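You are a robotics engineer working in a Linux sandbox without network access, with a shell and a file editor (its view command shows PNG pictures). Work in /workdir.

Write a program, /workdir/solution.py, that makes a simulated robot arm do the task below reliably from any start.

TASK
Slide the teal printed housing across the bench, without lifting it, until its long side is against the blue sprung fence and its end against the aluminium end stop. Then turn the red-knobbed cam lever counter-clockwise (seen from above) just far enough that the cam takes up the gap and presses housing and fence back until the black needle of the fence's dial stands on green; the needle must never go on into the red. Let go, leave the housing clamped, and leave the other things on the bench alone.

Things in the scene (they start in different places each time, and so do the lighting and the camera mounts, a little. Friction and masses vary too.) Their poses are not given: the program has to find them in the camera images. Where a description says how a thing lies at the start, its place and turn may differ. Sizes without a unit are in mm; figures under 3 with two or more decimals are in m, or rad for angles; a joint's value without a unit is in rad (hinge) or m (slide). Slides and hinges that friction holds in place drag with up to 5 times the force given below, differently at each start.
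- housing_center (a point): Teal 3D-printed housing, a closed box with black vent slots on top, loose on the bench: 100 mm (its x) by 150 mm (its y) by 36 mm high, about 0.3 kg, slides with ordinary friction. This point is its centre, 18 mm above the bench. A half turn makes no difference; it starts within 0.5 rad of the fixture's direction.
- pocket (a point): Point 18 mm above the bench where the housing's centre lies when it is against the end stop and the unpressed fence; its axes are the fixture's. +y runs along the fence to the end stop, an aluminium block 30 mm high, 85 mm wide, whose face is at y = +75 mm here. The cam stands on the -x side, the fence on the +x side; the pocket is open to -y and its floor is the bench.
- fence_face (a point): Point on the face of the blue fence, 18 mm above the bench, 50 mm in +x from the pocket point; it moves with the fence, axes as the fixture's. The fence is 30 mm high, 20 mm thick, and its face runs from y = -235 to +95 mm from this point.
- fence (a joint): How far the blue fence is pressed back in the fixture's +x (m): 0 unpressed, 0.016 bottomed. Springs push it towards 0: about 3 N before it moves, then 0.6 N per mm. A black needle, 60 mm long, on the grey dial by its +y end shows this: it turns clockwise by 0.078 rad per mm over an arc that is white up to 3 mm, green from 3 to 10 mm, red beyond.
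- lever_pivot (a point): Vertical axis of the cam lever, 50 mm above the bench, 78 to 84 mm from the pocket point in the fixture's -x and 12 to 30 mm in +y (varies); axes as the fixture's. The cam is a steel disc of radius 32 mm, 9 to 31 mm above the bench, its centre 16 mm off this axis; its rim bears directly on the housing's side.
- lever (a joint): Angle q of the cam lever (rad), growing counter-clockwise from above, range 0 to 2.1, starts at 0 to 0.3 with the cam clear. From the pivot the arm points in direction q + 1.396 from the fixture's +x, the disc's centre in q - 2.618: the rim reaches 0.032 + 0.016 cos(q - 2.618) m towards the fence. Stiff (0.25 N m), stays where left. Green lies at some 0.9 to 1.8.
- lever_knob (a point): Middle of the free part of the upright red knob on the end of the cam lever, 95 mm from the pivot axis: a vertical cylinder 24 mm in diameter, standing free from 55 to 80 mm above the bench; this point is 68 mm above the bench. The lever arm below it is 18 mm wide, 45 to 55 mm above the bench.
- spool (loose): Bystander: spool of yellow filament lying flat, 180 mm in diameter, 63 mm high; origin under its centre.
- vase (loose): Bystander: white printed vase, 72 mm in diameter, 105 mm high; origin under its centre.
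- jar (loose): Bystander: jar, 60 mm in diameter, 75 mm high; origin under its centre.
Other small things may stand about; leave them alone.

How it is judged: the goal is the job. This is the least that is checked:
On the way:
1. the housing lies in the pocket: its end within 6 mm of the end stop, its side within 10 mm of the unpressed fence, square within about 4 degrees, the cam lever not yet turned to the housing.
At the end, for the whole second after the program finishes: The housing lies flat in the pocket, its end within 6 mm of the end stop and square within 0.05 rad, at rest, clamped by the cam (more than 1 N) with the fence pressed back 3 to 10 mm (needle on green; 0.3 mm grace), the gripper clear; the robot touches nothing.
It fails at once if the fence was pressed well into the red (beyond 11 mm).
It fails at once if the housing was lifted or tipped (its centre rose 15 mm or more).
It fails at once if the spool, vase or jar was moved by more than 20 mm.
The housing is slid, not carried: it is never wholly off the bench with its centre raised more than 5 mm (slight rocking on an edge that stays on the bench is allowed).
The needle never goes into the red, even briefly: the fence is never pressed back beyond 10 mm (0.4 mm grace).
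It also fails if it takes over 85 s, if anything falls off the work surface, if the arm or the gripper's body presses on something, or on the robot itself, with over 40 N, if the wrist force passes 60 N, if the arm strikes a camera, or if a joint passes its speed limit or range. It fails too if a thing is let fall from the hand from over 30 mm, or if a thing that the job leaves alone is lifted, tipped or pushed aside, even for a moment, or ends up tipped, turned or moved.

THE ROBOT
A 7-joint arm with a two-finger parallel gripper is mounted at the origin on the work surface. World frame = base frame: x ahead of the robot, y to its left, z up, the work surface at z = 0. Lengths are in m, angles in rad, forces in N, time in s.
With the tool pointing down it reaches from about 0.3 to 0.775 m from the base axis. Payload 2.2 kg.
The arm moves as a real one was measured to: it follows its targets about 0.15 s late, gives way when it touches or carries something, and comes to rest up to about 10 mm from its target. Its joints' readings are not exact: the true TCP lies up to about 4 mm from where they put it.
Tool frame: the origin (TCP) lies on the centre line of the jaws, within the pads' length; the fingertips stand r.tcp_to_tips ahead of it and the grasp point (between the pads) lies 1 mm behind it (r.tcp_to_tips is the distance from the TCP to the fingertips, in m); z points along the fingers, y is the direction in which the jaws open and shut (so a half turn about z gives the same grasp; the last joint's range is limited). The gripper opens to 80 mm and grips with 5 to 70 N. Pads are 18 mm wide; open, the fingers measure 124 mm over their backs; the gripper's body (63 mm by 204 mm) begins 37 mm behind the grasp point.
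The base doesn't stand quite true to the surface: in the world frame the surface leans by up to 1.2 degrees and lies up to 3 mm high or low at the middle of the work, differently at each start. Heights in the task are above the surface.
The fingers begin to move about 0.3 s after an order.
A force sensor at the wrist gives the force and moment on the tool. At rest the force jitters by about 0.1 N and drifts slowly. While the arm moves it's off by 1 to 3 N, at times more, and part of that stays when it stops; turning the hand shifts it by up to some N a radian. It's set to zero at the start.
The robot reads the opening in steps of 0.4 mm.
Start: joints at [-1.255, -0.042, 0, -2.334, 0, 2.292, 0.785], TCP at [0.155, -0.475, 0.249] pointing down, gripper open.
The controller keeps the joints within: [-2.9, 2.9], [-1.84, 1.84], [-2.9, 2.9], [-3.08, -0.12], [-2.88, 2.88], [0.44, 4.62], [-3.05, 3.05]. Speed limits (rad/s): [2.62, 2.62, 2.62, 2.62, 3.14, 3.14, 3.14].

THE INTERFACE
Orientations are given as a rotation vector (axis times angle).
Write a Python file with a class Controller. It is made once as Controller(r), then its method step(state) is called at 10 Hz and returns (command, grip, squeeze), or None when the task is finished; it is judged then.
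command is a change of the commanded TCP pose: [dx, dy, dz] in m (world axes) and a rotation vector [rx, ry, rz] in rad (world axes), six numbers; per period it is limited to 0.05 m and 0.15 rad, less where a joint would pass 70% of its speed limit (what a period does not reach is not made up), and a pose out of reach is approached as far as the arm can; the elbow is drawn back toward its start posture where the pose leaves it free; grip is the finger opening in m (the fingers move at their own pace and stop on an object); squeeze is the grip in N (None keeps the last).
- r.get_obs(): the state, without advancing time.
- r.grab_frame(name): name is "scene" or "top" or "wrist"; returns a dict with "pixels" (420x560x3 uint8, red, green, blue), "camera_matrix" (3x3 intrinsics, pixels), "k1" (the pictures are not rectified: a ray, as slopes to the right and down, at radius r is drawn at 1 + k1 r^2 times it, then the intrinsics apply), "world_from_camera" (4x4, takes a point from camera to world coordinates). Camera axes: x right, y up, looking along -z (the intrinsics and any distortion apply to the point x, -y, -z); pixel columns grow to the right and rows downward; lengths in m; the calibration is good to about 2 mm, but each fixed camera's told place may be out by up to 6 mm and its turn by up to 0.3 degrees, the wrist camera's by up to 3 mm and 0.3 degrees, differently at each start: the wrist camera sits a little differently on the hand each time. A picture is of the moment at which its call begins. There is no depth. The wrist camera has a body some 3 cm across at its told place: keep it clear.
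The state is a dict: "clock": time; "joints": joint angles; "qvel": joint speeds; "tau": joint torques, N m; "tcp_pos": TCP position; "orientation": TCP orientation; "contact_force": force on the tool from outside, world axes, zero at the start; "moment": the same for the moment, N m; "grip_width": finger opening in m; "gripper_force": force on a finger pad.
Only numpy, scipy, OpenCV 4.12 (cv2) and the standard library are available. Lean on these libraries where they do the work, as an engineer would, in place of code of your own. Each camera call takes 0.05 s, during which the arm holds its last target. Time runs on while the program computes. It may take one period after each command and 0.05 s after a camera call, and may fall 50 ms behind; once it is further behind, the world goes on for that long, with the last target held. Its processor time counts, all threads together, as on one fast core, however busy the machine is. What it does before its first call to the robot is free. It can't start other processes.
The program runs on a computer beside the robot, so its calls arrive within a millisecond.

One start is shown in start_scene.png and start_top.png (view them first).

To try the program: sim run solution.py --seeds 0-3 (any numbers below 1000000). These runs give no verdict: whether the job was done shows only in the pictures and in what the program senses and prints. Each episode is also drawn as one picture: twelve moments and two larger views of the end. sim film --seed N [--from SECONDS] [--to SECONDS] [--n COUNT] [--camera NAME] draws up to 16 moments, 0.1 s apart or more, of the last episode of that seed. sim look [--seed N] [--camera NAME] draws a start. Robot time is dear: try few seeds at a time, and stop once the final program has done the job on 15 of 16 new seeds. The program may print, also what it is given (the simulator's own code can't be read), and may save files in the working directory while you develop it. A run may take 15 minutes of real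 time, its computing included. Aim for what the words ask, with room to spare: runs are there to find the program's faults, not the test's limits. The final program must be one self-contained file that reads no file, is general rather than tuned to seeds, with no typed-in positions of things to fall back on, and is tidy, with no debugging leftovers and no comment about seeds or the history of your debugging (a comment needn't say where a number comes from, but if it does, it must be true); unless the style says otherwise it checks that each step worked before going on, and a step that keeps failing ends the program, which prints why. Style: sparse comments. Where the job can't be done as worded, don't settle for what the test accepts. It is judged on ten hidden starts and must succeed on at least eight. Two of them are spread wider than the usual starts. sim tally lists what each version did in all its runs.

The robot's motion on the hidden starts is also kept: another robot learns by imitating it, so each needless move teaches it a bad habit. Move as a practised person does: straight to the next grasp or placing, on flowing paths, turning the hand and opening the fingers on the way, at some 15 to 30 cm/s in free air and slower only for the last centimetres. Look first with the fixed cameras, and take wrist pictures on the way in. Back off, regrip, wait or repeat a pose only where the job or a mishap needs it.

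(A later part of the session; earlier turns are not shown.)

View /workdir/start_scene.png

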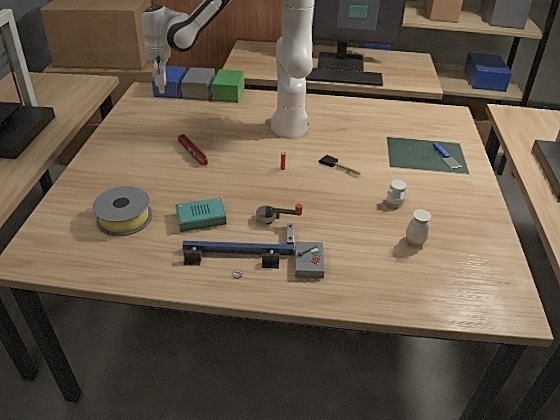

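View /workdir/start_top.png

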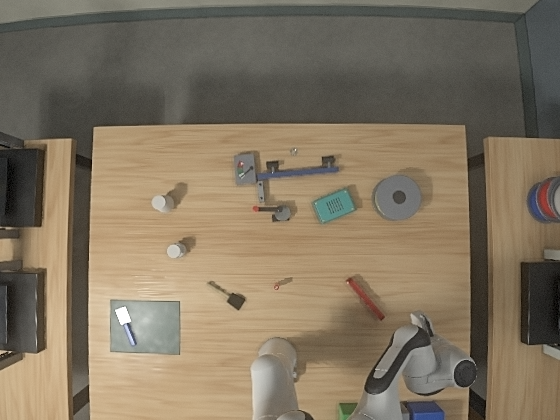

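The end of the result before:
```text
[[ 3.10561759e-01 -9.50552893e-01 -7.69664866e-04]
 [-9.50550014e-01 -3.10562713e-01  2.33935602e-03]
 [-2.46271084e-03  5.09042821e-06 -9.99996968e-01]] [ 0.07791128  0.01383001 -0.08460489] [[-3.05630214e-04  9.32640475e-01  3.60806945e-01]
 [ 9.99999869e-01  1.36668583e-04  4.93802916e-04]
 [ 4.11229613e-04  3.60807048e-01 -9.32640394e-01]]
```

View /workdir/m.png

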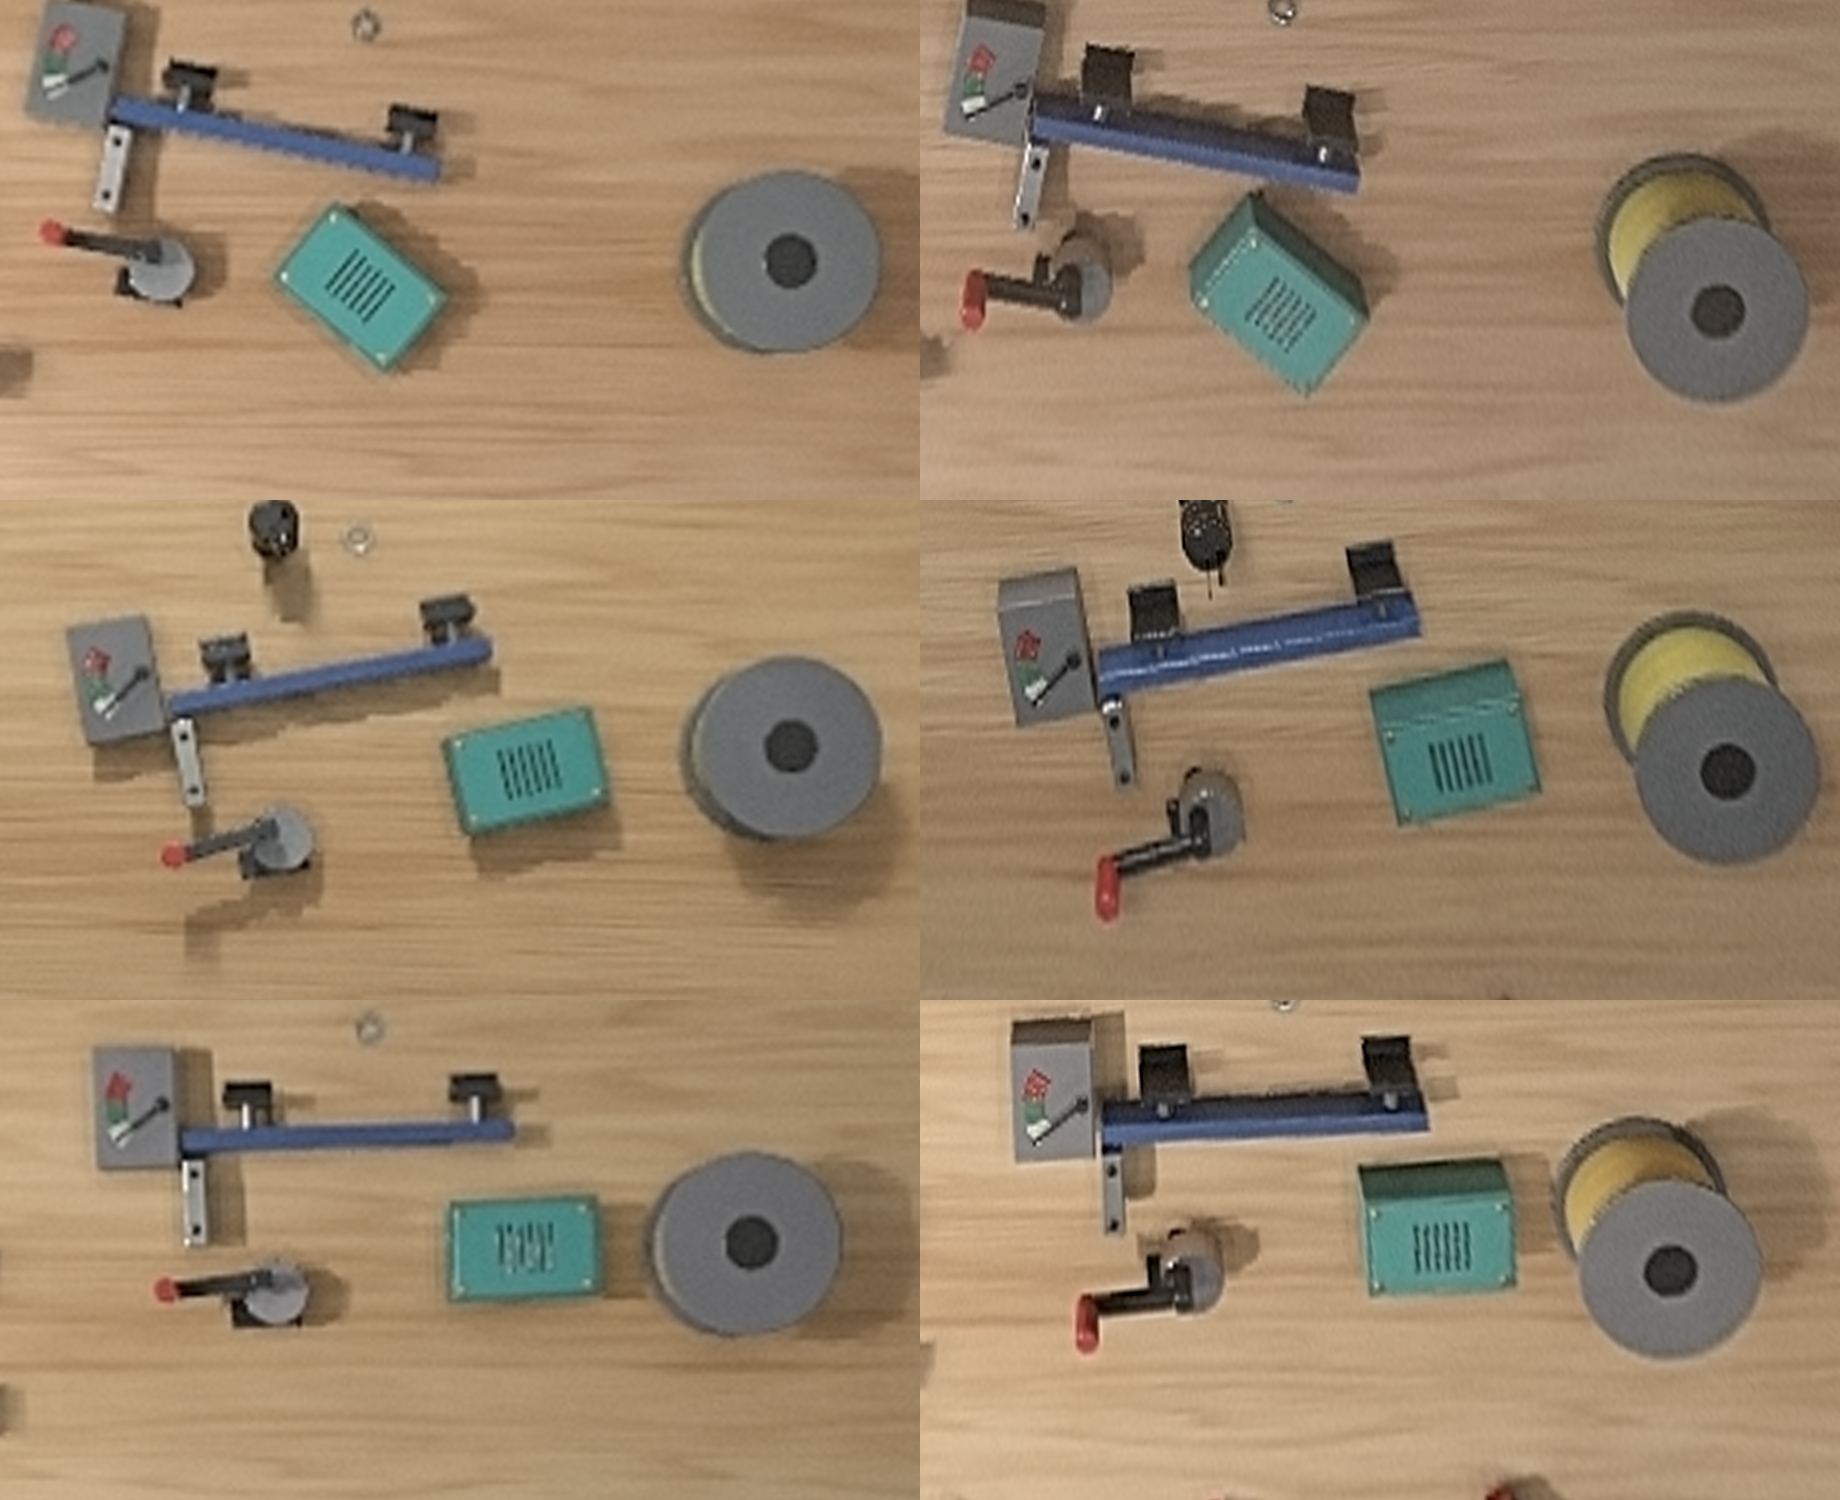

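```bash
cd /workdir; cat > exp1.py <<'E'
import numpy as np, pickle, os, cv2
from scipy.spatial.transform import Rotation as R
def proj(f,P):
    T=f['world_from_camera'];K=f['camera_matrix']
    c=(P-T[:3,3])@T[:3,:3]
    x=c[...,0]/-c[...,2];y=c[...,1]/c[...,2]
    s=1+f['k1']*(x*x+y*y)
    return np.stack([K[0,0]*x*s+K[0,2],K[1,1]*y*s+K[1,2]],-1)
def find(f,h0,h1,z):
    X,Y=np.meshgrid(np.arange(.3,.85,.002),np.arange(-.55,.35,.002),indexing='ij')
    uv=proj(f,np.stack([X,Y,0*X+z],-1)).astype(np.float32)
    im=cv2.cvtColor(cv2.remap(f['pixels'],uv[...,0],uv[...,1],cv2.INTER_LINEAR),cv2.COLOR_RGB2HSV)
    m=cv2.inRange(im,(h0,70,40),(h1,255,255))
    n,l,s,c=cv2.connectedComponentsWithStats(m);k=1+np.argmax(s[1:,4])
    P=np.c_[X[l==k],Y[l==k]].astype(np.float32)
    c,(a,b),t=cv2.minAreaRect(P*1000);t=np.radians(t)+(np.pi/2 if a>b else 0)
    return np.array(c)/1000,(t+np.pi/2)%np.pi-np.pi/2
def rot(y): return R.from_euler('z',y)*R.from_euler('x',np.pi)
class Controller:
    def __init__(s,r):
        s.r=r;s.g=s.run();s.log=[];s.fr=[];s.grip=.08
    def step(s,st):
        s.st=st
        if not s.log: s.p=st['tcp_pos'].copy();s.R=R.from_rotvec(st['orientation'])
        s.log.append(dict(st,cmd=s.p.copy(),cR=s.R.as_rotvec()))
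        o=next(s.g,None)
        if o is None:
            pickle.dump((s.log,s.fr),open(f'/workdir/data/e{len(os.listdir("/workdir/data"))}.pkl','wb'));return None
        p,y=o;d=p-s.p;w=(rot(y)*s.R.inv()).as_rotvec();s.p=p.copy();s.R=rot(y)
        return np.r_[d,w],s.grip,40
    def snap(s,n='wrist'):
        st=s.r.get_obs();f=s.r.grab_frame(n);s.fr.append((n,st,f));return f
    def go(s,p,y,n,cam=0,F=None):
        p0=s.p.copy();y0=s.y
        for i in range(1,n+1):
            u=i/n;u=u*u*(3-2*u)
            if cam and i%cam==0:s.snap()
            q=p0+(p-p0)*u;s.y=y0+(y-y0)*u
            if F: q[2]=s.p[2]+np.clip((s.st['contact_force'][2]-s.f0-F)*.00015,-.002,.002)
            yield q,s.y
    def run(s):
        f=s.snap('top');s.snap('scene');h,hy=find(f,75,98,.034);c,fy=find(f,102,125,.028);print(h,hy,c,fy)
        ex=np.array([np.cos(fy),np.sin(fy)]);ey=np.array([-ex[1],ex[0]]);pk=c-.06*ex+.07*ey
        M=s.R.as_matrix();s.y=np.arctan2(M[1,0],M[0,0])
        yield from s.go(np.r_[h,.14],hy,25,3)
        yield from s.go(np.r_[h,.06],hy,10,3)
        s.f0=s.st['contact_force'][2]
        while s.st['contact_force'][2]-s.f0<6: yield s.p-[0,0,.002],hy
        yield from s.go(s.p,hy,8,4,12)
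        hl=(h-pk)@ey
        yield from s.go(np.r_[pk+ey*(hl+.07)-ex*.004,0],fy,20,4,12)
        yield from s.go(np.r_[pk+ey*.03,0],fy,40,4,12)
        yield from s.go(s.p,fy,5,4,12)
        yield from s.go(np.r_[pk,.14],fy,12,3)
        k=pk-.08*ex+.115*ey
        yield from s.go(np.r_[k,.14],fy-1.55,20,3)
        yield from s.go(s.p,s.y,5,4)
        s.snap('top');s.snap('scene')
E
sim run exp1.py --seeds 0; ls data pics
cat > pl.py <<'E'
import pickle,sys,numpy as np,cv2
from scipy.spatial.transform import Rotation as R
np.set_printoptions(precision=1,suppress=True,linewidth=200)
log,fr=pickle.load(open(sys.argv[1],'rb'))
for l in log: print('%.2f'%l['clock'],l['tcp_pos']*1e3,(l['cmd']-l['tcp_pos'])*1e3,np.degrees((R.from_rotvec(l['cR'])*R.from_rotvec(l['orientation']).inv()).as_rotvec()),l['contact_force'],'%.2f %.1f'%(l['moment'][2],l['grip_width']*1e3))
im=[cv2.putText(f['pixels'][:,:,::-1].copy(),'%.1f'%st['clock'],(5,25),0,.9,(0,255,255),2) for n,st,f in fr]
im=[im[int(i)] for i in np.linspace(4,len(im)-1,20)]
cv2.imwrite('m.png',cv2.resize(np.vstack([np.hstack(im[i:i+4]) for i in range(0,20,4)]),None,fx=.8,fy=.8,interpolation=cv2.INTER_AREA))
E
python3 pl.py data/e8.pkl
```

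View /workdir/m.png

```text
seed 0: ran (18.9 s)
  peaks (forces smoothed over 0.04 s; joint_speed as a share of its limit): {'wrist_N': 20.27, 'joint_speed': 0.39}
  printed:
    [ 0.56293445 -0.0602787 ] -0.6947383009367529 [0.71594592 0.02633267] -0.16753253995805117
seed 0 drawn, picture: /workdir/pics/film_9_0.png
1 run
data:
e8.pkl
s0.pkl
s1.pkl
s2.pkl
s3.pkl
s4.pkl
s5.pkl
s6.pkl
s7.pkl

pics:
film_9_0.png
look_1.png
look_2.png
look_3.png
look_4.png
0.00 [ 154.9 -474.1  248.3] [0. 0. 0.] [-0.  0.  0.] [0. 0. 0.] -0.00 80.5
0.20 [ 154.9 -474.1  248.3] [ 1.9  1.9 -0.5] [-0.1 -0.   0.2] [-0.3 -0.  -0.3] -0.00 80.5
0.30 [ 155.1 -473.8  248. ] [ 7.2  7.2 -1.7] [-0.2 -0.1  0.5] [-0.7 -0.2  0.4] -0.00 80.5
0.45 [ 160.2 -469.3  245.2] [10.9 11.6 -1.2] [-0.5 -0.2  0.5] [0.  0.1 0.8] -0.01 80.1
0.55 [ 166.6 -464.2  242.4] [16.3 18.4 -1.6] [-0.9 -0.4  0.7] [-1.1 -0.3 -1. ] -0.00 80.1
0.65 [ 177.1 -454.8  238.4] [20.2 23.7 -1.4] [-1.4 -0.6  0.9] [-1.3  0.8  0.2] 0.00 80.1
0.80 [ 198.1 -435.5  233. ] [16.1 21.4 -0.4] [-1.7 -1.   0.7] [-0.3  0.7 -0.8] -0.00 80.1
0.90 [ 209.3 -423.5  230.5] [23.7 28.6 -3. ] [-1.6 -1.2  1.2] [-1.9 -1.5 -0.1] 0.00 80.1
1.00 [ 225.  -407.2  226.4] [28.6 33.1 -4.3] [-1.6 -1.3  1.5] [-0.8 -0.3 -0.8] 0.01 80.1
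1.15 [ 254.6 -377.2  218.8] [20.9 25.3 -2.5] [-1.5 -1.5  0.9] [ 1.5  1.2 -0.3] 0.00 80.1
1.25 [ 269.2 -361.3  215.1] [29.3 32.8 -4.9] [-1.3 -1.5  1.5] [-1.9 -0.4  0.2] 0.00 80.1
1.35 [ 288.6 -341.1  210.1] [33.8 36.8 -6.2] [-1.2 -1.5  1.8] [-1.9  0.6 -2.5] -0.00 80.1
1.50 [ 321.4 -304.5  203.4] [25.3 24.9 -6. ] [-0.8 -1.5  1.1] [ 1.1  2.8 -0.4] -0.00 80.1
1.60 [ 336.5 -286.6  201. ] [ 34.6  31.8 -10.1] [-0.5 -1.4  1.7] [-1.5  0.8  0.7] -0.00 80.1
1.70 [ 355.7 -264.9  197.7] [ 39.8  34.8 -13.3] [-0.1 -1.2  2. ] [-1.1 -0.6  0.2] 0.01 80.1
1.85 [ 387.3 -225.9  189. ] [ 32.   20.  -10.8] [-0.1 -0.8  1.4] [ 1.1  1.7 -1.1] 0.00 80.1
1.95 [ 403.2 -208.5  184.6] [ 39.2  26.  -12.6] [-0.3 -0.5  2.1] [ 0.2 -0.5 -0.6] 0.00 80.1
2.05 [ 422.7 -189.3  180.5] [ 41.6  29.  -14.4] [-0.3 -0.3  2.3] [ 0.5 -0.3  0.5] 0.01 80.1
2.20 [ 453.5 -156.3  172.8] [ 31.4  16.9 -12. ] [-0.4 -0.2  1.6] [-1.6  0.9  0.1] 0.00 80.1
2.30 [ 468.  -142.3  167.9] [ 35.7  22.  -12.2] [-0.4 -0.3  1.9] [-1.6  0.9  0.9] 0.00 80.1
2.40 [ 484.9 -126.9  163.9] [ 35.6  23.5 -12.6] [-0.4 -0.3  1.8] [-1.3 -0.7 -0.9] 0.00 80.1
2.55 [ 509.9 -100.5  157.2] [25.  11.9 -9.8] [-0.5 -0.   1.1] [-0.7  1.2 -0.2] 0.01 80.1
2.65 [521.4 -89.3 153.1] [25.3 12.6 -8.8] [-0.7  0.1  1.1] [-0.8 -0.   0. ] 0.01 80.1
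2.75 [533.3 -79.1 150.1] [22.2 11.3 -8.2] [-0.8  0.3  0.9] [-0.5  1.1 -1.3] 0.01 80.1
2.90 [548.2 -65.1 145.7] [12.8  2.9 -5.2] [-0.9  0.6  0.3] [-0.2  0.2  0.3] 0.01 80.1
3.00 [553.6 -61.2 143.2] [ 9.3  0.9 -3.2] [-0.9  0.6  0.1] [-1.6 -1.   0.1] 0.01 80.1
3.10 [557.4 -59.6 141.7] [ 5.6 -0.7 -4. ] [-0.9  0.7 -0.1] [-0.6  0.8  0.2] 0.01 80.1
3.20 [558.7 -59.5 140.3] [ 4.2 -0.8 -8.6] [-0.8  0.6 -0.2] [-1.3 -0.3  0.3] 0.01 80.1
3.35 [557.  -60.2 135.2] [  5.9  -0.1 -12.4] [-0.6  0.1 -0.2] [-1.6 -0.8  0.5] 0.00 80.1
3.45 [555.3 -60.3 129.9] [  7.6  -0.  -18.1] [-0.6 -0.4 -0.2] [-1.6 -0.1  1.2] 0.01 80.1
3.55 [553.6 -60.2 121.7] [  9.3  -0.1 -21.7] [-0.7 -0.9 -0.1] [-0.8 -0.9 -0.3] 0.01 80.1
3.70 [552.9 -59.8 105. ] [ 10.   -0.5 -16.8] [-0.9 -1.2 -0.2] [-1.6 -0.5 -0. ] 0.00 80.1
3.80 [553.4 -59.8  95.6] [  9.5  -0.5 -18.3] [-0.9 -1.2 -0.2] [-0.8 -0.4  0.6] 0.00 80.1
3.90 [553.4 -60.   85.8] [  9.5  -0.3 -17.5] [-1.  -1.2 -0.2] [-1.1 -0.7 -0.9] 0.00 80.1
4.05 [553.5 -59.8  71.9] [ 9.4 -0.5 -9.6] [-1.  -1.2 -0.2] [-1.3 -0.2 -0.5] 0.01 80.1
4.15 [554.4 -59.8  66.5] [ 8.6 -0.5 -6.5] [-1.  -1.2 -0.2] [-1.3 -0.4 -0.4] 0.01 80.1
4.25 [555.  -60.1  63.3] [ 7.9 -0.1 -5.3] [-0.8 -1.2 -0.3] [-1.2 -0.4  0.2] 0.01 80.1
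4.35 [555.3 -60.5  61.6] [ 7.6  0.2 -5.6] [-0.7 -1.1 -0.3] [-1.3 -0.4 -0.2] 0.00 80.1
4.45 [555.4 -60.7  60.4] [ 7.6  0.4 -6.4] [-0.5 -1.1 -0.4] [-1.1  0.3 -0.3] 0.01 80.1
4.55 [555.2 -60.9  58.8] [ 7.7  0.6 -6.8] [-0.4 -1.1 -0.4] [-0.9  0.5 -0. ] 0.01 80.1
4.65 [555.1 -61.1  56.8] [ 7.8  0.8 -6.8] [-0.2 -1.1 -0.5] [-1.   0.1 -0.1] 0.00 80.1
4.75 [555.1 -61.3  54.7] [ 7.9  1.  -6.7] [-0.1 -1.1 -0.5] [-1.5 -0.6  0.6] 0.01 80.1
4.85 [555.1 -61.5  52.6] [ 7.9  1.2 -6.6] [ 0.  -1.1 -0.5] [-1.2 -0.6 -0.3] 0.00 80.1
4.95 [555.1 -61.7  50.6] [ 7.8  1.4 -6.6] [ 0.1 -1.1 -0.6] [-1.1  0.2 -0. ] 0.01 80.1
5.05 [555.2 -61.7  48.6] [ 7.8  1.5 -6.6] [ 0.2 -1.1 -0.5] [-7.1 -0.1 12.1] 0.24 80.1
5.15 [555.6 -61.7  48.6] [ 7.4  1.5 -6.6] [ 0.2 -1.1 -0.4] [-4.7 -0.2  6.1] 0.11 80.1
5.25 [555.8 -61.7  48.6] [ 7.2  1.4 -7.4] [ 0.3 -1.1 -0.3] [-4.3 -0.8  6.3] 0.11 80.1
5.35 [556.  -61.7  48.6] [ 7.   1.4 -8.2] [ 0.3 -1.  -0.1] [-4.4  0.1  8. ] 0.13 80.1
5.50 [556.2 -61.6  48.6] [ 6.7  1.3 -8.6] [ 0.3 -1.   0.1] [-5.2 -0.3  8.4] 0.14 80.1
5.60 [556.3 -61.6  48.5] [ 6.6  1.3 -9.1] [ 0.3 -1.   0.1] [-5.5 -0.5  9.5] 0.15 80.1
5.70 [556.4 -61.6  48.5] [ 6.5  1.3 -9.4] [ 0.3 -1.   0.2] [-5.8 -0.  10.3] 0.16 80.1
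5.80 [556.5 -61.6  48.5] [ 6.4  1.3 -9.5] [ 0.3 -0.9  0.2] [-5.7 -0.1 10.7] 0.16 80.1
5.95 [556.7 -61.6  48.4] [ 6.2  1.3 -9.6] [ 0.3 -0.9  0.2] [-5.6 -0.3 11.2] 0.16 80.1
6.05 [556.8 -61.6  48.4] [ 6.7  1.8 -9.7] [ 0.3 -0.9  0.4] [-6.  -0.4 11.5] 0.16 80.1
6.15 [557.  -61.6  48.5] [ 8.3  3.  -9.7] [ 0.3 -0.9  0.9] [-5.4 -0.9 10. ] 0.13 80.1
6.25 [557.3 -61.7  48.6] [ 10.7   4.9 -10.1] [ 0.4 -0.9  1.6] [-4.1 -1.9  6.1] 0.04 80.1
6.40 [559.5 -60.8  48.6] [ 12.1   6.4 -10.9] [ 0.4 -0.8  2.2] [-3.7 -2.3  5.5] 0.02 80.1
6.50 [562.1 -59.3  48.6] [ 13.8   7.9 -11.8] [ 0.5 -0.6  3. ] [-4.6 -2.5  6. ] 0.01 80.1
6.60 [566.1 -57.   48.5] [ 14.8   9.  -12.5] [ 0.4 -0.3  3.6] [-4.3 -3.   6.7] 0.01 80.1
6.70 [571.2 -54.   48.3] [ 15.1   9.7 -13.2] [ 0.4 -0.   4.1] [-2.7 -2.9  8.5] 0.01 80.1
6.85 [579.4 -49.3  48.1] [ 12.7   9.  -13.4] [0.4 0.5 3.9] [-3.3 -3.  10. ] 0.02 80.1
6.95 [584.1 -46.9  48.1] [ 14.2  10.8 -13.6] [0.4 0.8 4.6] [-5.  -2.9  9.4] 0.03 80.1
7.05 [589.7 -43.8  48. ] [ 14.7  12.  -13.9] [0.4 1.2 4.9] [-4.6 -4.   9.9] 0.02 80.1
7.15 [596.  -39.6  48. ] [ 14.7  12.  -14.1] [0.3 1.3 5.1] [-3.9 -2.5 10.3] 0.01 80.1
7.30 [605.  -33.1  48. ] [ 11.7   9.7 -14.3] [0.2 1.4 4.5] [-4.7 -3.2 10.2] 0.03 80.1
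7.40 [609.4 -30.3  48.1] [ 13.2  11.  -14.6] [0.1 1.3 4.9] [-5.  -3.2 10.8] 0.04 80.1
7.50 [614.5 -26.9  48.1] [ 13.6  11.3 -14.8] [0.  1.3 4.9] [-5.  -3.6 10.2] 0.04 80.1
7.60 [620.1 -22.8  48.1] [ 12.9  10.6 -15. ] [-0.1  1.3  4.8] [-4.9 -3.4  9.7] 0.04 80.1
7.75 [625.5 -18.9  48.3] [ 11.9   9.6 -15.5] [-0.1  0.9  3.7] [-8.3 -4.7 12.4] 0.18 79.8
7.85 [627.6 -17.8  48.5] [ 13.3  11.  -15.5] [-0.   0.7  3.6] [-8.  -5.1 12.4] 0.21 79.8
7.95 [630.5 -15.7  48.5] [ 13.2  10.7 -15.4] [-0.   0.6  3.1] [-8.7 -4.9 12.6] 0.24 79.8
8.05 [633.5 -12.9  48.6] [ 11.9   9.2 -15.3] [-0.   0.6  2.5] [-8.5 -4.1 11.7] 0.24 79.8
8.20 [637.   -9.6  48.6] [  9.1   6.2 -15.4] [-0.   0.6  1.4] [-8.9 -4.  13.1] 0.27 79.8
8.30 [637.8  -9.   48.7] [  8.3   5.9 -15.2] [-0.   0.5  0.9] [-8.5 -4.5 13.1] 0.27 79.8
8.40 [638.1  -8.9  48.7] [  8.2   6.6 -15. ] [-0.   0.5  0.7] [-8.8 -5.  13.1] 0.27 79.8
8.50 [638.2  -8.8  48.7] [  8.3   7.7 -14.8] [-0.   0.5  0.6] [-8.2 -4.7 12.5] 0.25 79.8
8.65 [639.   -7.   48.7] [  7.8   7.5 -14.6] [-0.   0.5  0.4] [-7.6 -5.1 11.4] 0.20 80.1
8.75 [639.6  -5.5  48.8] [  7.6   8.2 -14.7] [0.  0.6 0.2] [-7.1 -4.3 12.1] 0.20 80.1
8.85 [640.2  -4.1  48.9] [  7.5   9.2 -14.7] [0.1 0.6 0.1] [-7.6 -4.2 11.6] 0.20 80.1
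8.95 [641.   -2.1  48.9] [  7.3  10.  -14.8] [ 0.2  0.7 -0.1] [-7.8 -4.8 11.6] 0.16 80.1
9.10 [642.3   1.7  49. ] [  6.6   9.4 -14.9] [ 0.2  0.8 -0.3] [-7.  -4.4 12.1] 0.17 80.1
9.20 [643.    3.6  49. ] [  6.6  10.9 -14.8] [ 0.2  0.8 -0.3] [-6.5 -5.3 11.7] 0.15 79.8
9.30 [643.7   6.   49. ] [  6.6  12.3 -14.9] [ 0.2  0.9 -0.4] [-6.4 -5.5 11.5] 0.14 79.8
9.40 [644.6   9.3  49. ] [  6.5  13.  -14.9] [ 0.2  0.9 -0.6] [-6.5 -5.6 12.2] 0.13 79.8
9.55 [646.1  14.5  49.1] [  5.9  12.  -14.8] [ 0.2  1.  -0.8] [-5.7 -5.4 11.6] 0.12 79.8
9.65 [646.8  17.4  49.1] [  6.   13.6 -14.9] [ 0.2  1.  -0.9] [-5.4 -6.4 11.8] 0.11 79.8
9.75 [647.6  21.   49.1] [  6.1  14.6 -14.8] [ 0.1  1.  -1. ] [-5.9 -6.2 11.5] 0.12 79.8
9.85 [648.6  25.7  49.2] [  6.1  14.7 -14.9] [ 0.1  1.  -1.1] [-5.7 -5.6 12.1] 0.11 79.8
10.00 [650.   32.9  49.2] [  5.7  12.4 -14.9] [ 0.1  1.  -1.1] [-5.6 -4.7 11.5] 0.12 79.8
10.10 [650.7  36.2  49.3] [  6.   14.2 -14.9] [ 0.1  1.  -1.1] [-5.5 -5.7 11.6] 0.11 79.8
10.20 [651.5  40.2  49.3] [  6.2  15.3 -15. ] [ 0.1  1.  -1.1] [-6.  -5.3 11.2] 0.11 79.8
10.30 [652.5  45.2  49.4] [  6.2  15.4 -15.1] [ 0.   1.  -1.1] [-5.4 -7.6 12.1] 0.13 79.8
10.45 [653.2  48.1  49.7] [  6.5  17.7 -15.4] [ 0.4  0.8 -1.2] [-7.  -8.8 12.3] 0.21 79.8
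10.55 [653.6  49.9  49.9] [  7.2  21.  -15.4] [ 0.5  0.7 -1.3] [-6.6 -9.9 12.5] 0.20 79.8
10.65 [654.3  54.   49.9] [  7.5  22.1 -15.3] [ 0.5  0.7 -1.3] [ -6.5 -10.7  12.9] 0.20 79.8
10.75 [655.2  59.4  50. ] [  7.6  21.8 -15.2] [ 0.5  0.7 -1.3] [ -7.4 -11.   13. ] 0.21 79.8
10.90 [656.4  66.9  50.2] [  7.4  19.3 -15.2] [ 0.5  0.6 -1.4] [ -6.7 -10.1  12.6] 0.22 79.8
11.00 [657.   70.3  50.3] [  7.8  20.9 -15.1] [ 0.6  0.6 -1.4] [ -7.2 -10.4  11.9] 0.23 79.8
11.10 [657.7  74.5  50.3] [  8.   21.5 -15.1] [ 0.5  0.5 -1.4] [ -7.4 -10.9  11.8] 0.22 79.8
11.20 [658.5  79.9  50.3] [  8.1  20.7 -15.1] [ 0.5  0.5 -1.4] [-8.1 -8.7 11.5] 0.23 79.8
11.35 [659.8  87.9  50.4] [  7.7  17.1 -15.1] [ 0.4  0.5 -1.4] [-8.  -8.8 12.6] 0.26 79.8
11.45 [660.4  91.4  50.4] [  7.9  18.  -15. ] [ 0.4  0.5 -1.4] [-7.9 -9.1 11.6] 0.25 79.8
11.55 [661.1  95.   50.5] [  8.1  18.3 -15.1] [ 0.4  0.5 -1.4] [-7.7 -8.5 12.2] 0.26 79.8
11.65 [661.3  96.1  50.7] [  8.6  21.  -15.2] [ 0.6  0.3 -1.4] [ -9.2 -12.4  13.7] 0.29 79.8
11.80 [661.6  97.   51. ] [  9.   23.6 -15.2] [ 0.8  0.1 -1.4] [ -9.1 -13.6  13.3] 0.29 79.8
11.90 [662.3  99.4  51. ] [  8.9  24.3 -15. ] [ 0.8  0.1 -1.4] [ -7.8 -11.6  11.4] 0.23 79.8
12.00 [663.2 104.1  51. ] [  8.6  22.4 -15. ] [ 0.8  0.2 -1.4] [ -7.5 -11.1  11.3] 0.25 79.8
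12.10 [664.2 110.4  50.9] [  8.1  18.6 -15. ] [ 0.6  0.3 -1.4] [ -6.8 -10.1  10.9] 0.17 79.8
12.25 [664.6 111.6  51.2] [  8.1  19.5 -15.3] [ 0.9  0.1 -1.4] [ -9.  -11.9  13.2] 0.27 79.8
12.35 [664.6 111.7  51.2] [  8.4  21.  -15.1] [ 0.9  0.1 -1.4] [ -9.3 -13.2  13.2] 0.28 79.8
12.45 [664.6 111.8  51.3] [  8.6  22.2 -15. ] [ 1.  -0.  -1.4] [-10.1 -14.2  13.5] 0.29 79.8
12.55 [665.  112.6  51.4] [  8.4  22.1 -14.7] [ 1.  -0.  -1.4] [ -9.  -13.3  13.2] 0.23 79.8
12.70 [665.8 114.1  51.4] [  7.7  20.9 -14.6] [ 1.1  0.  -1.3] [ -9.1 -13.6  12.7] 0.26 79.8
12.80 [665.8 114.1  51.5] [  7.7  20.8 -14.4] [ 1.1  0.  -1.3] [ -9.1 -13.7  12.8] 0.25 79.8
12.90 [665.8 114.1  51.5] [  7.7  20.8 -14.3] [ 1.1 -0.  -1.3] [ -9.  -13.6  12.8] 0.25 79.8
13.00 [665.8 114.1  51.5] [  7.7  20.8 -14.1] [ 1.1 -0.  -1.3] [ -9.  -13.9  12.5] 0.26 79.8
13.15 [665.7 114.1  51.5] [  7.7  20.8 -14. ] [ 1.1 -0.  -1.3] [ -8.9 -13.9  12.6] 0.26 79.8
13.25 [665.7 114.1  51.5] [  7.7  20.8 -13.8] [ 1.1 -0.  -1.2] [ -9.2 -13.8  12.7] 0.26 79.8
13.35 [665.7 114.1  51.6] [  7.6  20.2 -11.9] [ 1.1 -0.1 -1.2] [ -9.2 -13.8  12.5] 0.27 79.8
13.45 [666.2 115.6  51.6] [ 6.9 17.1 -6.3] [ 1.  -0.  -1.1] [-5.2 -8.4  8. ] 0.09 79.8
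13.60 [667.5 122.9  51.5] [5.2 7.4 2.1] [ 0.7  0.1 -1.1] [-3.2 -1.8  0.5] 0.05 80.1
13.70 [668.2 126.9  52.6] [ 3.9  0.4 11.6] [ 0.5  0.3 -1.1] [-2.6 -0.2 -0.6] 0.02 80.1
13.80 [671.9 127.1  56.3] [-0.3 -3.3 19.9] [ 0.4  0.8 -1. ] [-3.  -1.6  0.1] 0.02 80.1
13.95 [676.1 123.   68.9] [-5.2 -2.8 19.9] [ 0.5  1.2 -0.6] [-3.5 -1.1  0.4] 0.01 80.1
14.05 [677.5 120.6  79.3] [-7.2 -4.1 22.2] [ 0.6  1.2 -0.4] [-3.   0.  -0.4] 0.02 80.1
14.15 [678.6 117.7  91.6] [-8.9 -4.6 21.9] [ 0.7  1.3 -0.2] [-2.4  1.  -0.2] 0.02 80.1
14.30 [678.3 112.5 109.9] [-9.1 -2.5 14.1] [0.8 1.2 0.3] [-1.9 -0.3  0.9] 0.02 80.1
14.40 [676.9 110.1 117.9] [-8.1 -2.6 14.5] [0.9 1.1 0.4] [-1.9 -1.7 -0.4] 0.01 80.1
14.50 [676.2 108.  125.2] [-7.6 -2.  12.8] [0.9 1.1 0.5] [-2.  -0.   0.5] 0.01 80.1
14.65 [675.3 105.1 134.7] [-6.8  0.2  5.3] [0.9 1.  0.5] [-2.5 -1.2  0.7] 0.01 80.1
14.75 [674.3 104.5 137. ] [-6.3  1.7  3. ] [ 0.9  1.  -0.1] [-2.5 -1.1  0.4] 0.02 80.1
14.85 [673.5 104.6 136.9] [-6.7  4.3  3.1] [ 0.8  0.9 -1.9] [-2.4 -1.  -0.1] 0.02 80.1
15.00 [672.2 105.3 135.6] [-7.3  7.8  4.4] [ 0.6  0.6 -4.2] [-2.5 -1.3 -0.3] 0.03 80.1
15.10 [671.2 107.8 135.2] [-9.  10.8  4.8] [ 0.4  0.5 -6.5] [-2.2 -0.3  0.7] 0.03 80.1
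15.20 [669.1 113.7 135. ] [-10.   11.4   5. ] [ 0.2  0.4 -8.5] [-1.8 -1.4 -0.3] 0.03 80.1
15.35 [664.5 124.5 135.1] [-8.9  8.2  4.9] [ 0.1  0.2 -8.8] [-1.7 -0.8 -0.8] 0.04 80.1
15.45 [661.7 129.8 135.2] [-10.1  11.3   4.8] [  0.2   0.1 -10.8] [-1.   0.1  0.9] 0.03 80.1
15.55 [658.1 136.5 135.2] [-10.7  13.4   4.8] [  0.1  -0.1 -12.2] [-1.8 -2.  -0.6] 0.02 80.1
15.70 [651.8 149.5 135.2] [-8.7  9.7  4.8] [  0.2  -0.3 -11.1] [-1.5  0.3  0.2] 0.02 80.1
15.80 [648.2 156.3 135.5] [-9.6 12.5  4.5] [  0.3  -0.4 -12.8] [-0.7  0.4  0.2] 0.01 80.1
15.90 [644.1 164.1 135.5] [-10.   14.1   4.5] [  0.2  -0.6 -13.5] [-0.1 -0.2 -0.4] 0.01 80.1
16.05 [637.2 178.  135.5] [-7.5  9.5  4.5] [  0.3  -0.7 -11.5] [-0.6 -0.5  0.1] 0.01 80.1
16.15 [633.7 184.6 135.7] [-8.2 11.8  4.3] [  0.4  -0.8 -12.6] [ 0.5  0.  -0.8] 0.01 80.1
16.25 [629.9 191.9 135.8] [-8.3 12.8  4.2] [  0.4  -0.9 -12.5] [ 0.6 -1.3 -0.3] -0.00 80.1
16.40 [623.8 204.3 135.9] [-5.7  8.   4.1] [  0.5  -1.  -10. ] [-1.6 -0.4  0.6] 0.01 80.1
16.50 [621.  209.7 136. ] [-6.   9.2  4. ] [  0.5  -1.1 -10.2] [0.4 0.  0.3] 0.01 80.1
16.60 [618.2 215.1 136.1] [-5.8  9.3  3.9] [ 0.5 -1.1 -9.3] [-0.1 -0.9  0.1] -0.00 80.1
16.75 [614.1 223.5 136.1] [-3.6  5.1  3.9] [ 0.6 -1.1 -6.5] [0.1 0.5 0.3] -0.00 80.1
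16.85 [612.5 226.4 136.2] [-3.3  4.7  3.8] [ 0.7 -1.1 -5.6] [ 1.1 -0.4  0.5] -0.01 80.1
16.95 [611.3 228.6 136.2] [-2.5  3.5  3.8] [ 0.7 -1.1 -3.8] [ 1.  -0.8 -0.1] -0.02 80.1
17.05 [610.5 230.  136.3] [-1.8  2.1  3.7] [ 0.7 -1.1 -2.3] [ 1.1 -0.6  0.3] -0.01 80.1
17.15 [610.4 230.2 136.4] [-1.6  1.9  3.6] [ 0.7 -1.1 -1.5] [ 0.7 -0.5  0.3] -0.00 80.1
17.25 [610.3 230.1 136.4] [-1.5  2.   3.6] [ 0.7 -1.1 -1.1] [ 0.5 -0.4  0. ] -0.01 80.1
17.40 [610.2 230.1 136.4] [-1.5  2.   3.6] [ 0.7 -1.1 -0.9] [ 0.6 -0.5  0.1] 0.00 80.1
17.50 [610.2 230.1 136.4] [-1.5  2.   3.6] [ 0.7 -1.1 -0.8] [ 0.8 -0.5 -0. ] -0.01 80.1
```

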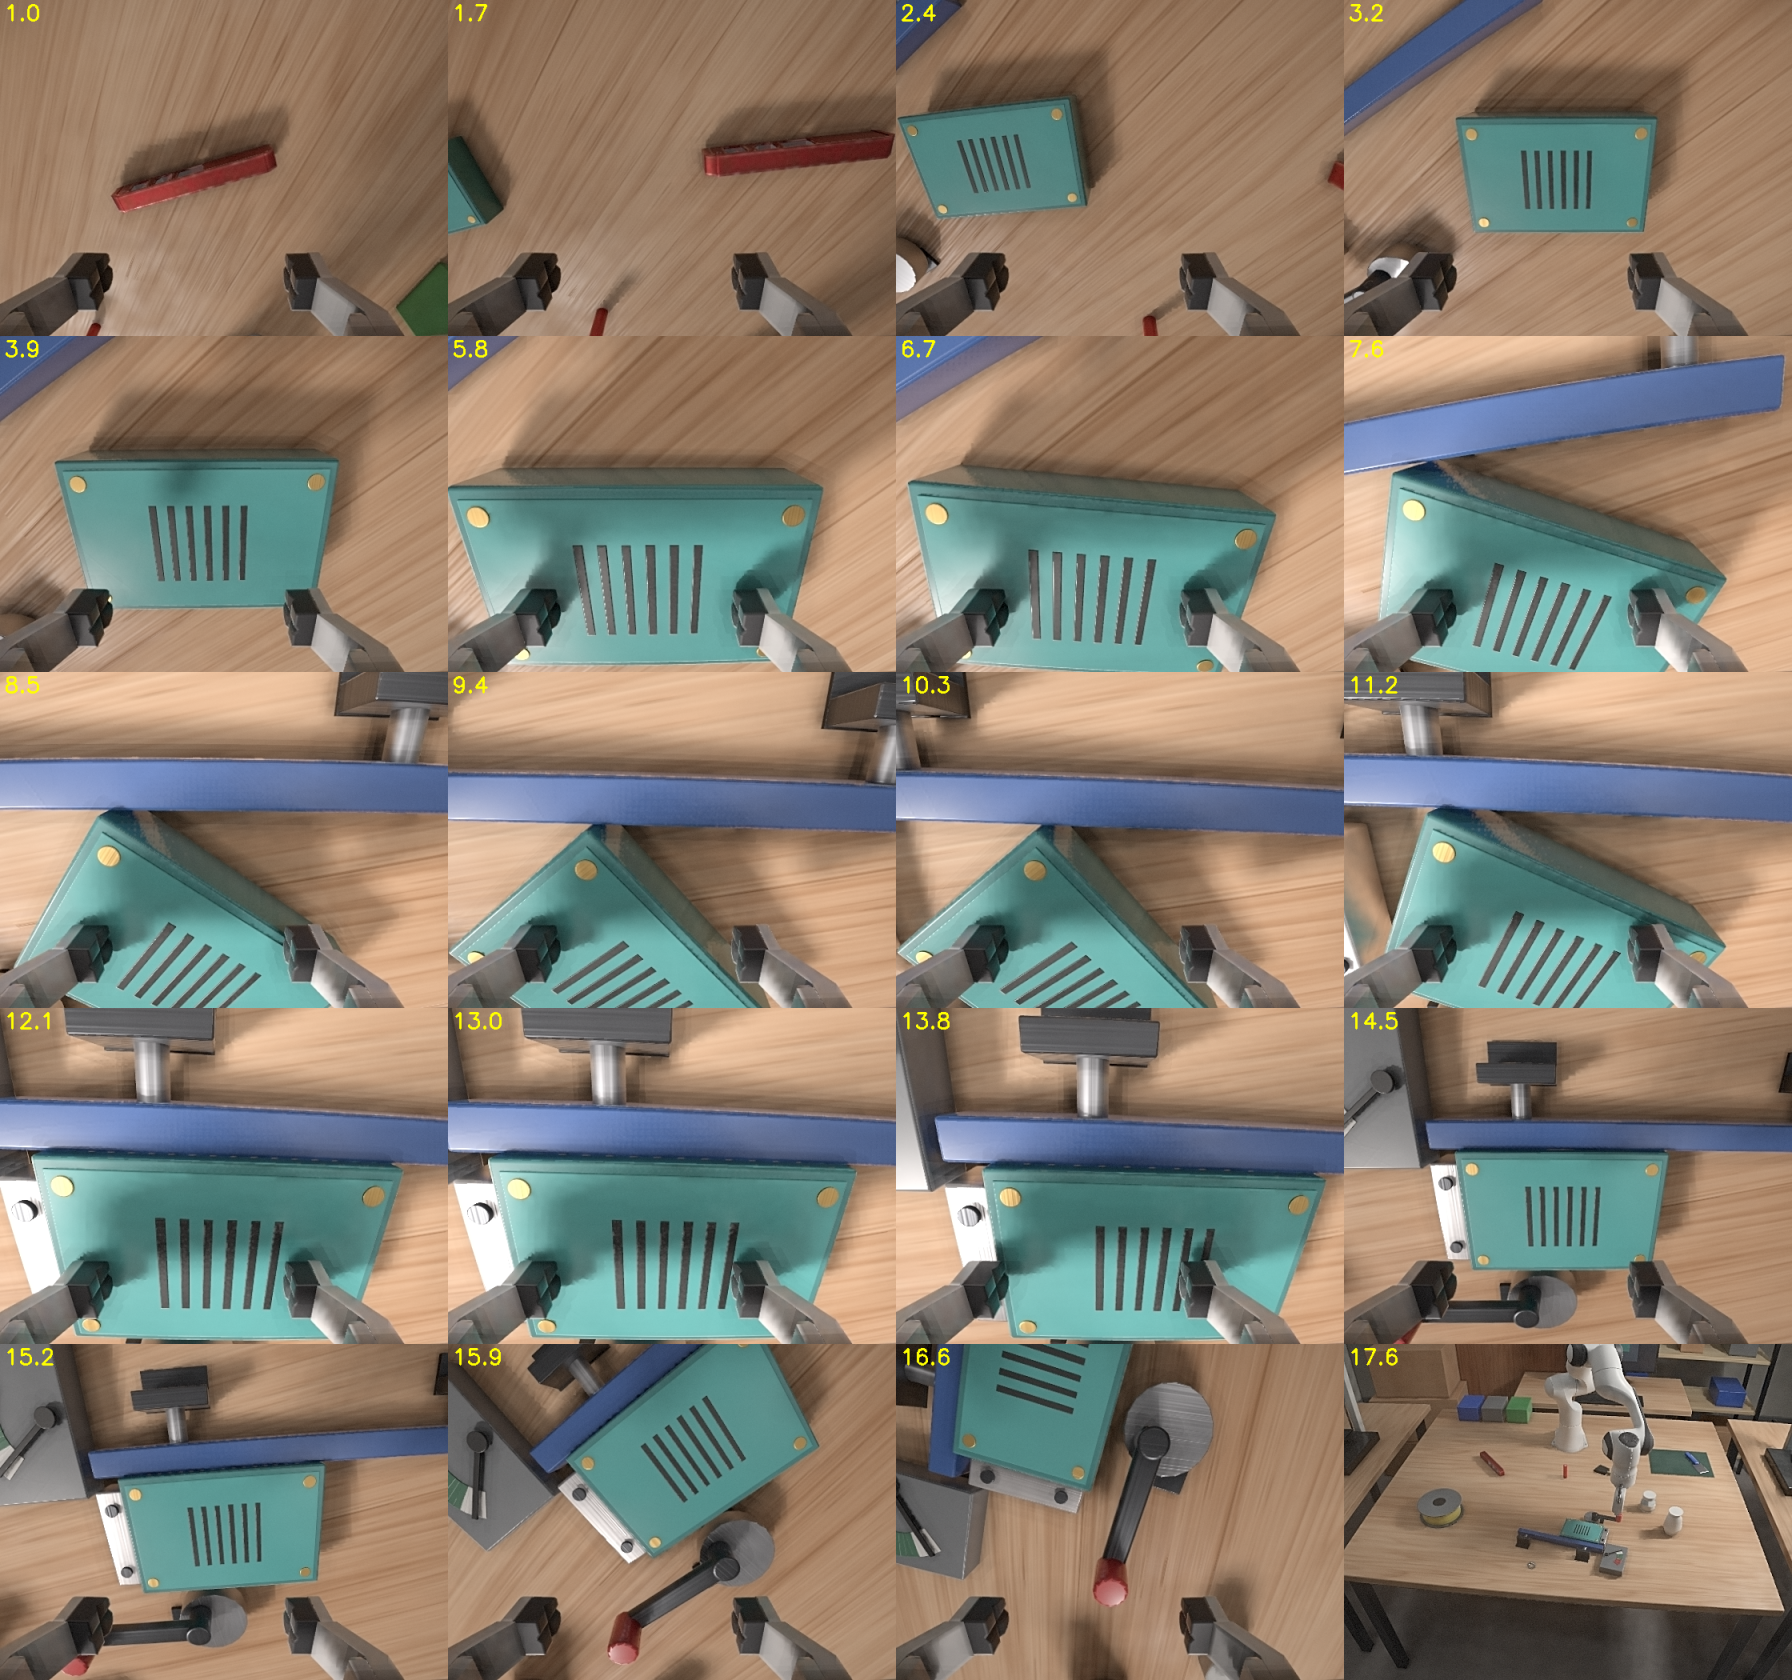

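```bash
cd /workdir; python3 -c "
import pickle,numpy as np
from scipy.spatial.transform import Rotation as R
np.set_printoptions(precision=2,suppress=True,linewidth=200)
log,fr=pickle.load(open('data/e8.pkl','rb'))
for l in log[36:125:2]:
  M=R.from_rotvec(l['orientation']).as_matrix()
  print('%.2f'%l['clock'],M.T@l['contact_force'],M.T@l['moment'],np.degrees(M[2,:2]),np.degrees(M.T@(R.from_rotvec(l['cR'])*R.from_rotvec(l['orientation']).inv()).as_rotvec()))
for n,st,f in fr[2:14]:
  Rt=R.from_rotvec(st['orientation']).as_matrix();T=f['world_from_camera'];print(1e3*Rt.T@(T[:3,3]-st['tcp_pos']))
import cv2
cv2.imwrite('m.png',np.hstack([cv2.resize(f['pixels'][:,:,::-1],None,fx=1.7,fy=1.7,interpolation=cv2.INTER_CUBIC) for n,st,f in (fr[-5],fr[-2])]))
"
```

View /workdir/m.png

```text
4.25 [-0.67  1.08 -0.19] [-0.02 -0.01 -0.01] [-1.42  0.09] [0.1  1.42 0.26]
4.45 [-1.07  0.49  0.29] [-0.02 -0.02 -0.01] [-1.19  0.33] [0.33 1.18 0.36]
4.65 [-0.84  0.57  0.14] [-0.02 -0.03 -0.  ] [-1.01  0.55] [0.56 1.01 0.46]
4.85 [-0.59  1.2   0.31] [-0.01 -0.03 -0.  ] [-0.86  0.74] [0.74 0.86 0.53]
5.05 [ -5.58   4.7  -11.94] [-0.04 -1.05 -0.25] [-0.75  0.87] [0.87 0.74 0.53]
5.25 [-2.93  3.44 -6.25] [-0.12 -0.52 -0.12] [-0.66  0.88] [0.88 0.65 0.28]
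5.50 [-3.88  3.73 -8.33] [-0.12 -0.66 -0.15] [-0.58  0.88] [ 0.88  0.58 -0.06]
5.70 [ -4.49   3.88 -10.21] [-0.12 -0.76 -0.17] [-0.55  0.84] [ 0.84  0.55 -0.16]
5.95 [ -4.24   3.99 -11.09] [-0.14 -0.8  -0.17] [-0.54  0.8 ] [ 0.8   0.54 -0.17]
6.15 [-3.65  4.24 -9.92] [-0.24 -0.66 -0.13] [-0.53  0.79] [ 0.79  0.54 -0.92]
6.40 [-1.52  4.2  -5.44] [-0.37 -0.14 -0.02] [-0.32  0.81] [ 0.81  0.34 -2.19]
6.60 [-1.64  5.01 -6.62] [-0.39 -0.18 -0.01] [-0.02  0.56] [ 0.56  0.04 -3.61]
6.85 [-1.03  4.29 -9.98] [-0.38 -0.3  -0.03] [0.65 0.09] [ 0.11 -0.64 -3.87]
7.05 [-1.76  5.71 -9.94] [-0.45 -0.33 -0.03] [ 1.19 -0.21] [-0.16 -1.2  -4.93]
7.30 [ -2.67   4.77 -10.31] [-0.38 -0.4  -0.04] [ 1.35 -0.36] [-0.31 -1.36 -4.46]
7.50 [ -3.17   5.12 -10.26] [-0.42 -0.43 -0.05] [ 1.26 -0.4 ] [-0.35 -1.27 -4.93]
7.75 [ -6.46   6.81 -12.49] [-0.71 -1.03 -0.19] [ 0.88 -0.3 ] [-0.27 -0.89 -3.69]
7.95 [ -7.19   6.72 -12.69] [-0.68 -1.22 -0.24] [ 0.62 -0.18] [-0.16 -0.63 -3.13]
8.20 [ -7.83   5.6  -13.2 ] [-0.41 -1.34 -0.27] [ 0.55 -0.13] [-0.13 -0.55 -1.39]
8.40 [ -7.62   6.44 -13.17] [-0.48 -1.36 -0.27] [ 0.47 -0.1 ] [-0.1  -0.47 -0.68]
8.65 [ -6.46   6.27 -11.52] [-0.33 -1.14 -0.2 ] [ 0.53 -0.11] [-0.1  -0.53 -0.38]
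8.85 [ -6.67   5.45 -11.64] [-0.39 -1.07 -0.2 ] [0.65 0.02] [ 0.02 -0.65 -0.06]
9.10 [ -5.99   5.52 -12.14] [-0.37 -0.93 -0.17] [0.81 0.09] [ 0.09 -0.81  0.27]
9.30 [ -5.29   6.42 -11.6 ] [-0.5  -0.85 -0.15] [0.89 0.07] [ 0.07 -0.89  0.42]
9.55 [ -4.59   6.17 -11.66] [-0.55 -0.77 -0.13] [0.98 0.01] [ 0.   -0.98  0.8 ]
9.75 [ -4.73   7.04 -11.63] [-0.61 -0.72 -0.13] [ 0.98 -0.04] [-0.05 -0.98  1.04]
10.00 [ -4.68   5.47 -11.57] [-0.54 -0.73 -0.13] [ 1.   -0.09] [-0.1  -1.    1.15]
10.20 [ -4.96   6.14 -11.32] [-0.62 -0.72 -0.12] [ 0.96 -0.09] [-0.1  -0.96  1.14]
10.45 [ -5.51   9.79 -12.3 ] [-1.34 -0.87 -0.23] [0.84 0.23] [ 0.22 -0.84  1.25]
10.65 [ -4.7   11.64 -12.9 ] [-1.57 -0.83 -0.22] [0.76 0.36] [ 0.35 -0.76  1.3 ]
10.90 [ -5.05  11.09 -12.58] [-1.53 -0.91 -0.25] [0.7  0.42] [ 0.41 -0.71  1.37]
11.10 [ -5.65  11.89 -11.82] [-1.54 -0.96 -0.25] [0.62 0.43] [ 0.43 -0.63  1.38]
11.35 [ -6.51   9.87 -12.61] [-1.28 -1.03 -0.27] [0.59 0.32] [ 0.32 -0.6   1.44]
11.55 [ -6.29   9.57 -12.17] [-1.25 -1.05 -0.27] [0.53 0.29] [ 0.29 -0.54  1.44]
11.80 [ -7.05  14.91 -13.16] [-2.37 -1.22 -0.31] [0.22 0.8 ] [ 0.8  -0.23  1.39]
12.00 [ -5.81  12.19 -11.19] [-1.67 -1.02 -0.27] [0.32 0.74] [ 0.74 -0.33  1.41]
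12.25 [ -7.16  13.27 -13.02] [-2.05 -1.25 -0.3 ] [0.28 0.82] [ 0.82 -0.29  1.41]
12.45 [ -7.92  15.74 -13.29] [-2.51 -1.33 -0.31] [0.11 0.94] [ 0.94 -0.13  1.41]
12.70 [ -6.99  14.98 -12.41] [-2.36 -1.22 -0.29] [0.19 1.03] [ 1.03 -0.21  1.35]
12.90 [ -6.96  14.98 -12.56] [-2.45 -1.19 -0.28] [0.16 1.08] [ 1.08 -0.18  1.32]
13.15 [ -6.78  15.33 -12.28] [-2.46 -1.2  -0.29] [0.14 1.1 ] [ 1.1  -0.15  1.26]
13.35 [ -7.11  15.22 -12.23] [-2.45 -1.24 -0.3 ] [0.13 1.12] [ 1.12 -0.14  1.21]
13.60 [-2.86  2.27 -0.53] [-0.22 -0.24 -0.05] [0.24 0.63] [ 0.63 -0.25  1.09]
13.80 [-2.71  1.98 -0.14] [ 0.03 -0.12 -0.02] [0.81 0.26] [ 0.26 -0.81  0.99]
14.05 [-2.93  0.42  0.29] [ 0.   -0.15 -0.02] [1.33 0.42] [ 0.41 -1.33  0.4 ]
[ 77.91  13.82 -84.6 ]
[ 77.91  13.82 -84.6 ]
[ 77.91  13.83 -84.61]
[ 77.91  13.82 -84.61]
[ 77.92  13.83 -84.62]
[ 77.92  13.83 -84.62]
[ 77.9   13.82 -84.6 ]
[ 77.92  13.83 -84.61]
[ 77.91  13.84 -84.61]
[ 77.9   13.81 -84.61]
[ 77.91  13.82 -84.61]
[ 77.9   13.82 -84.59]
```

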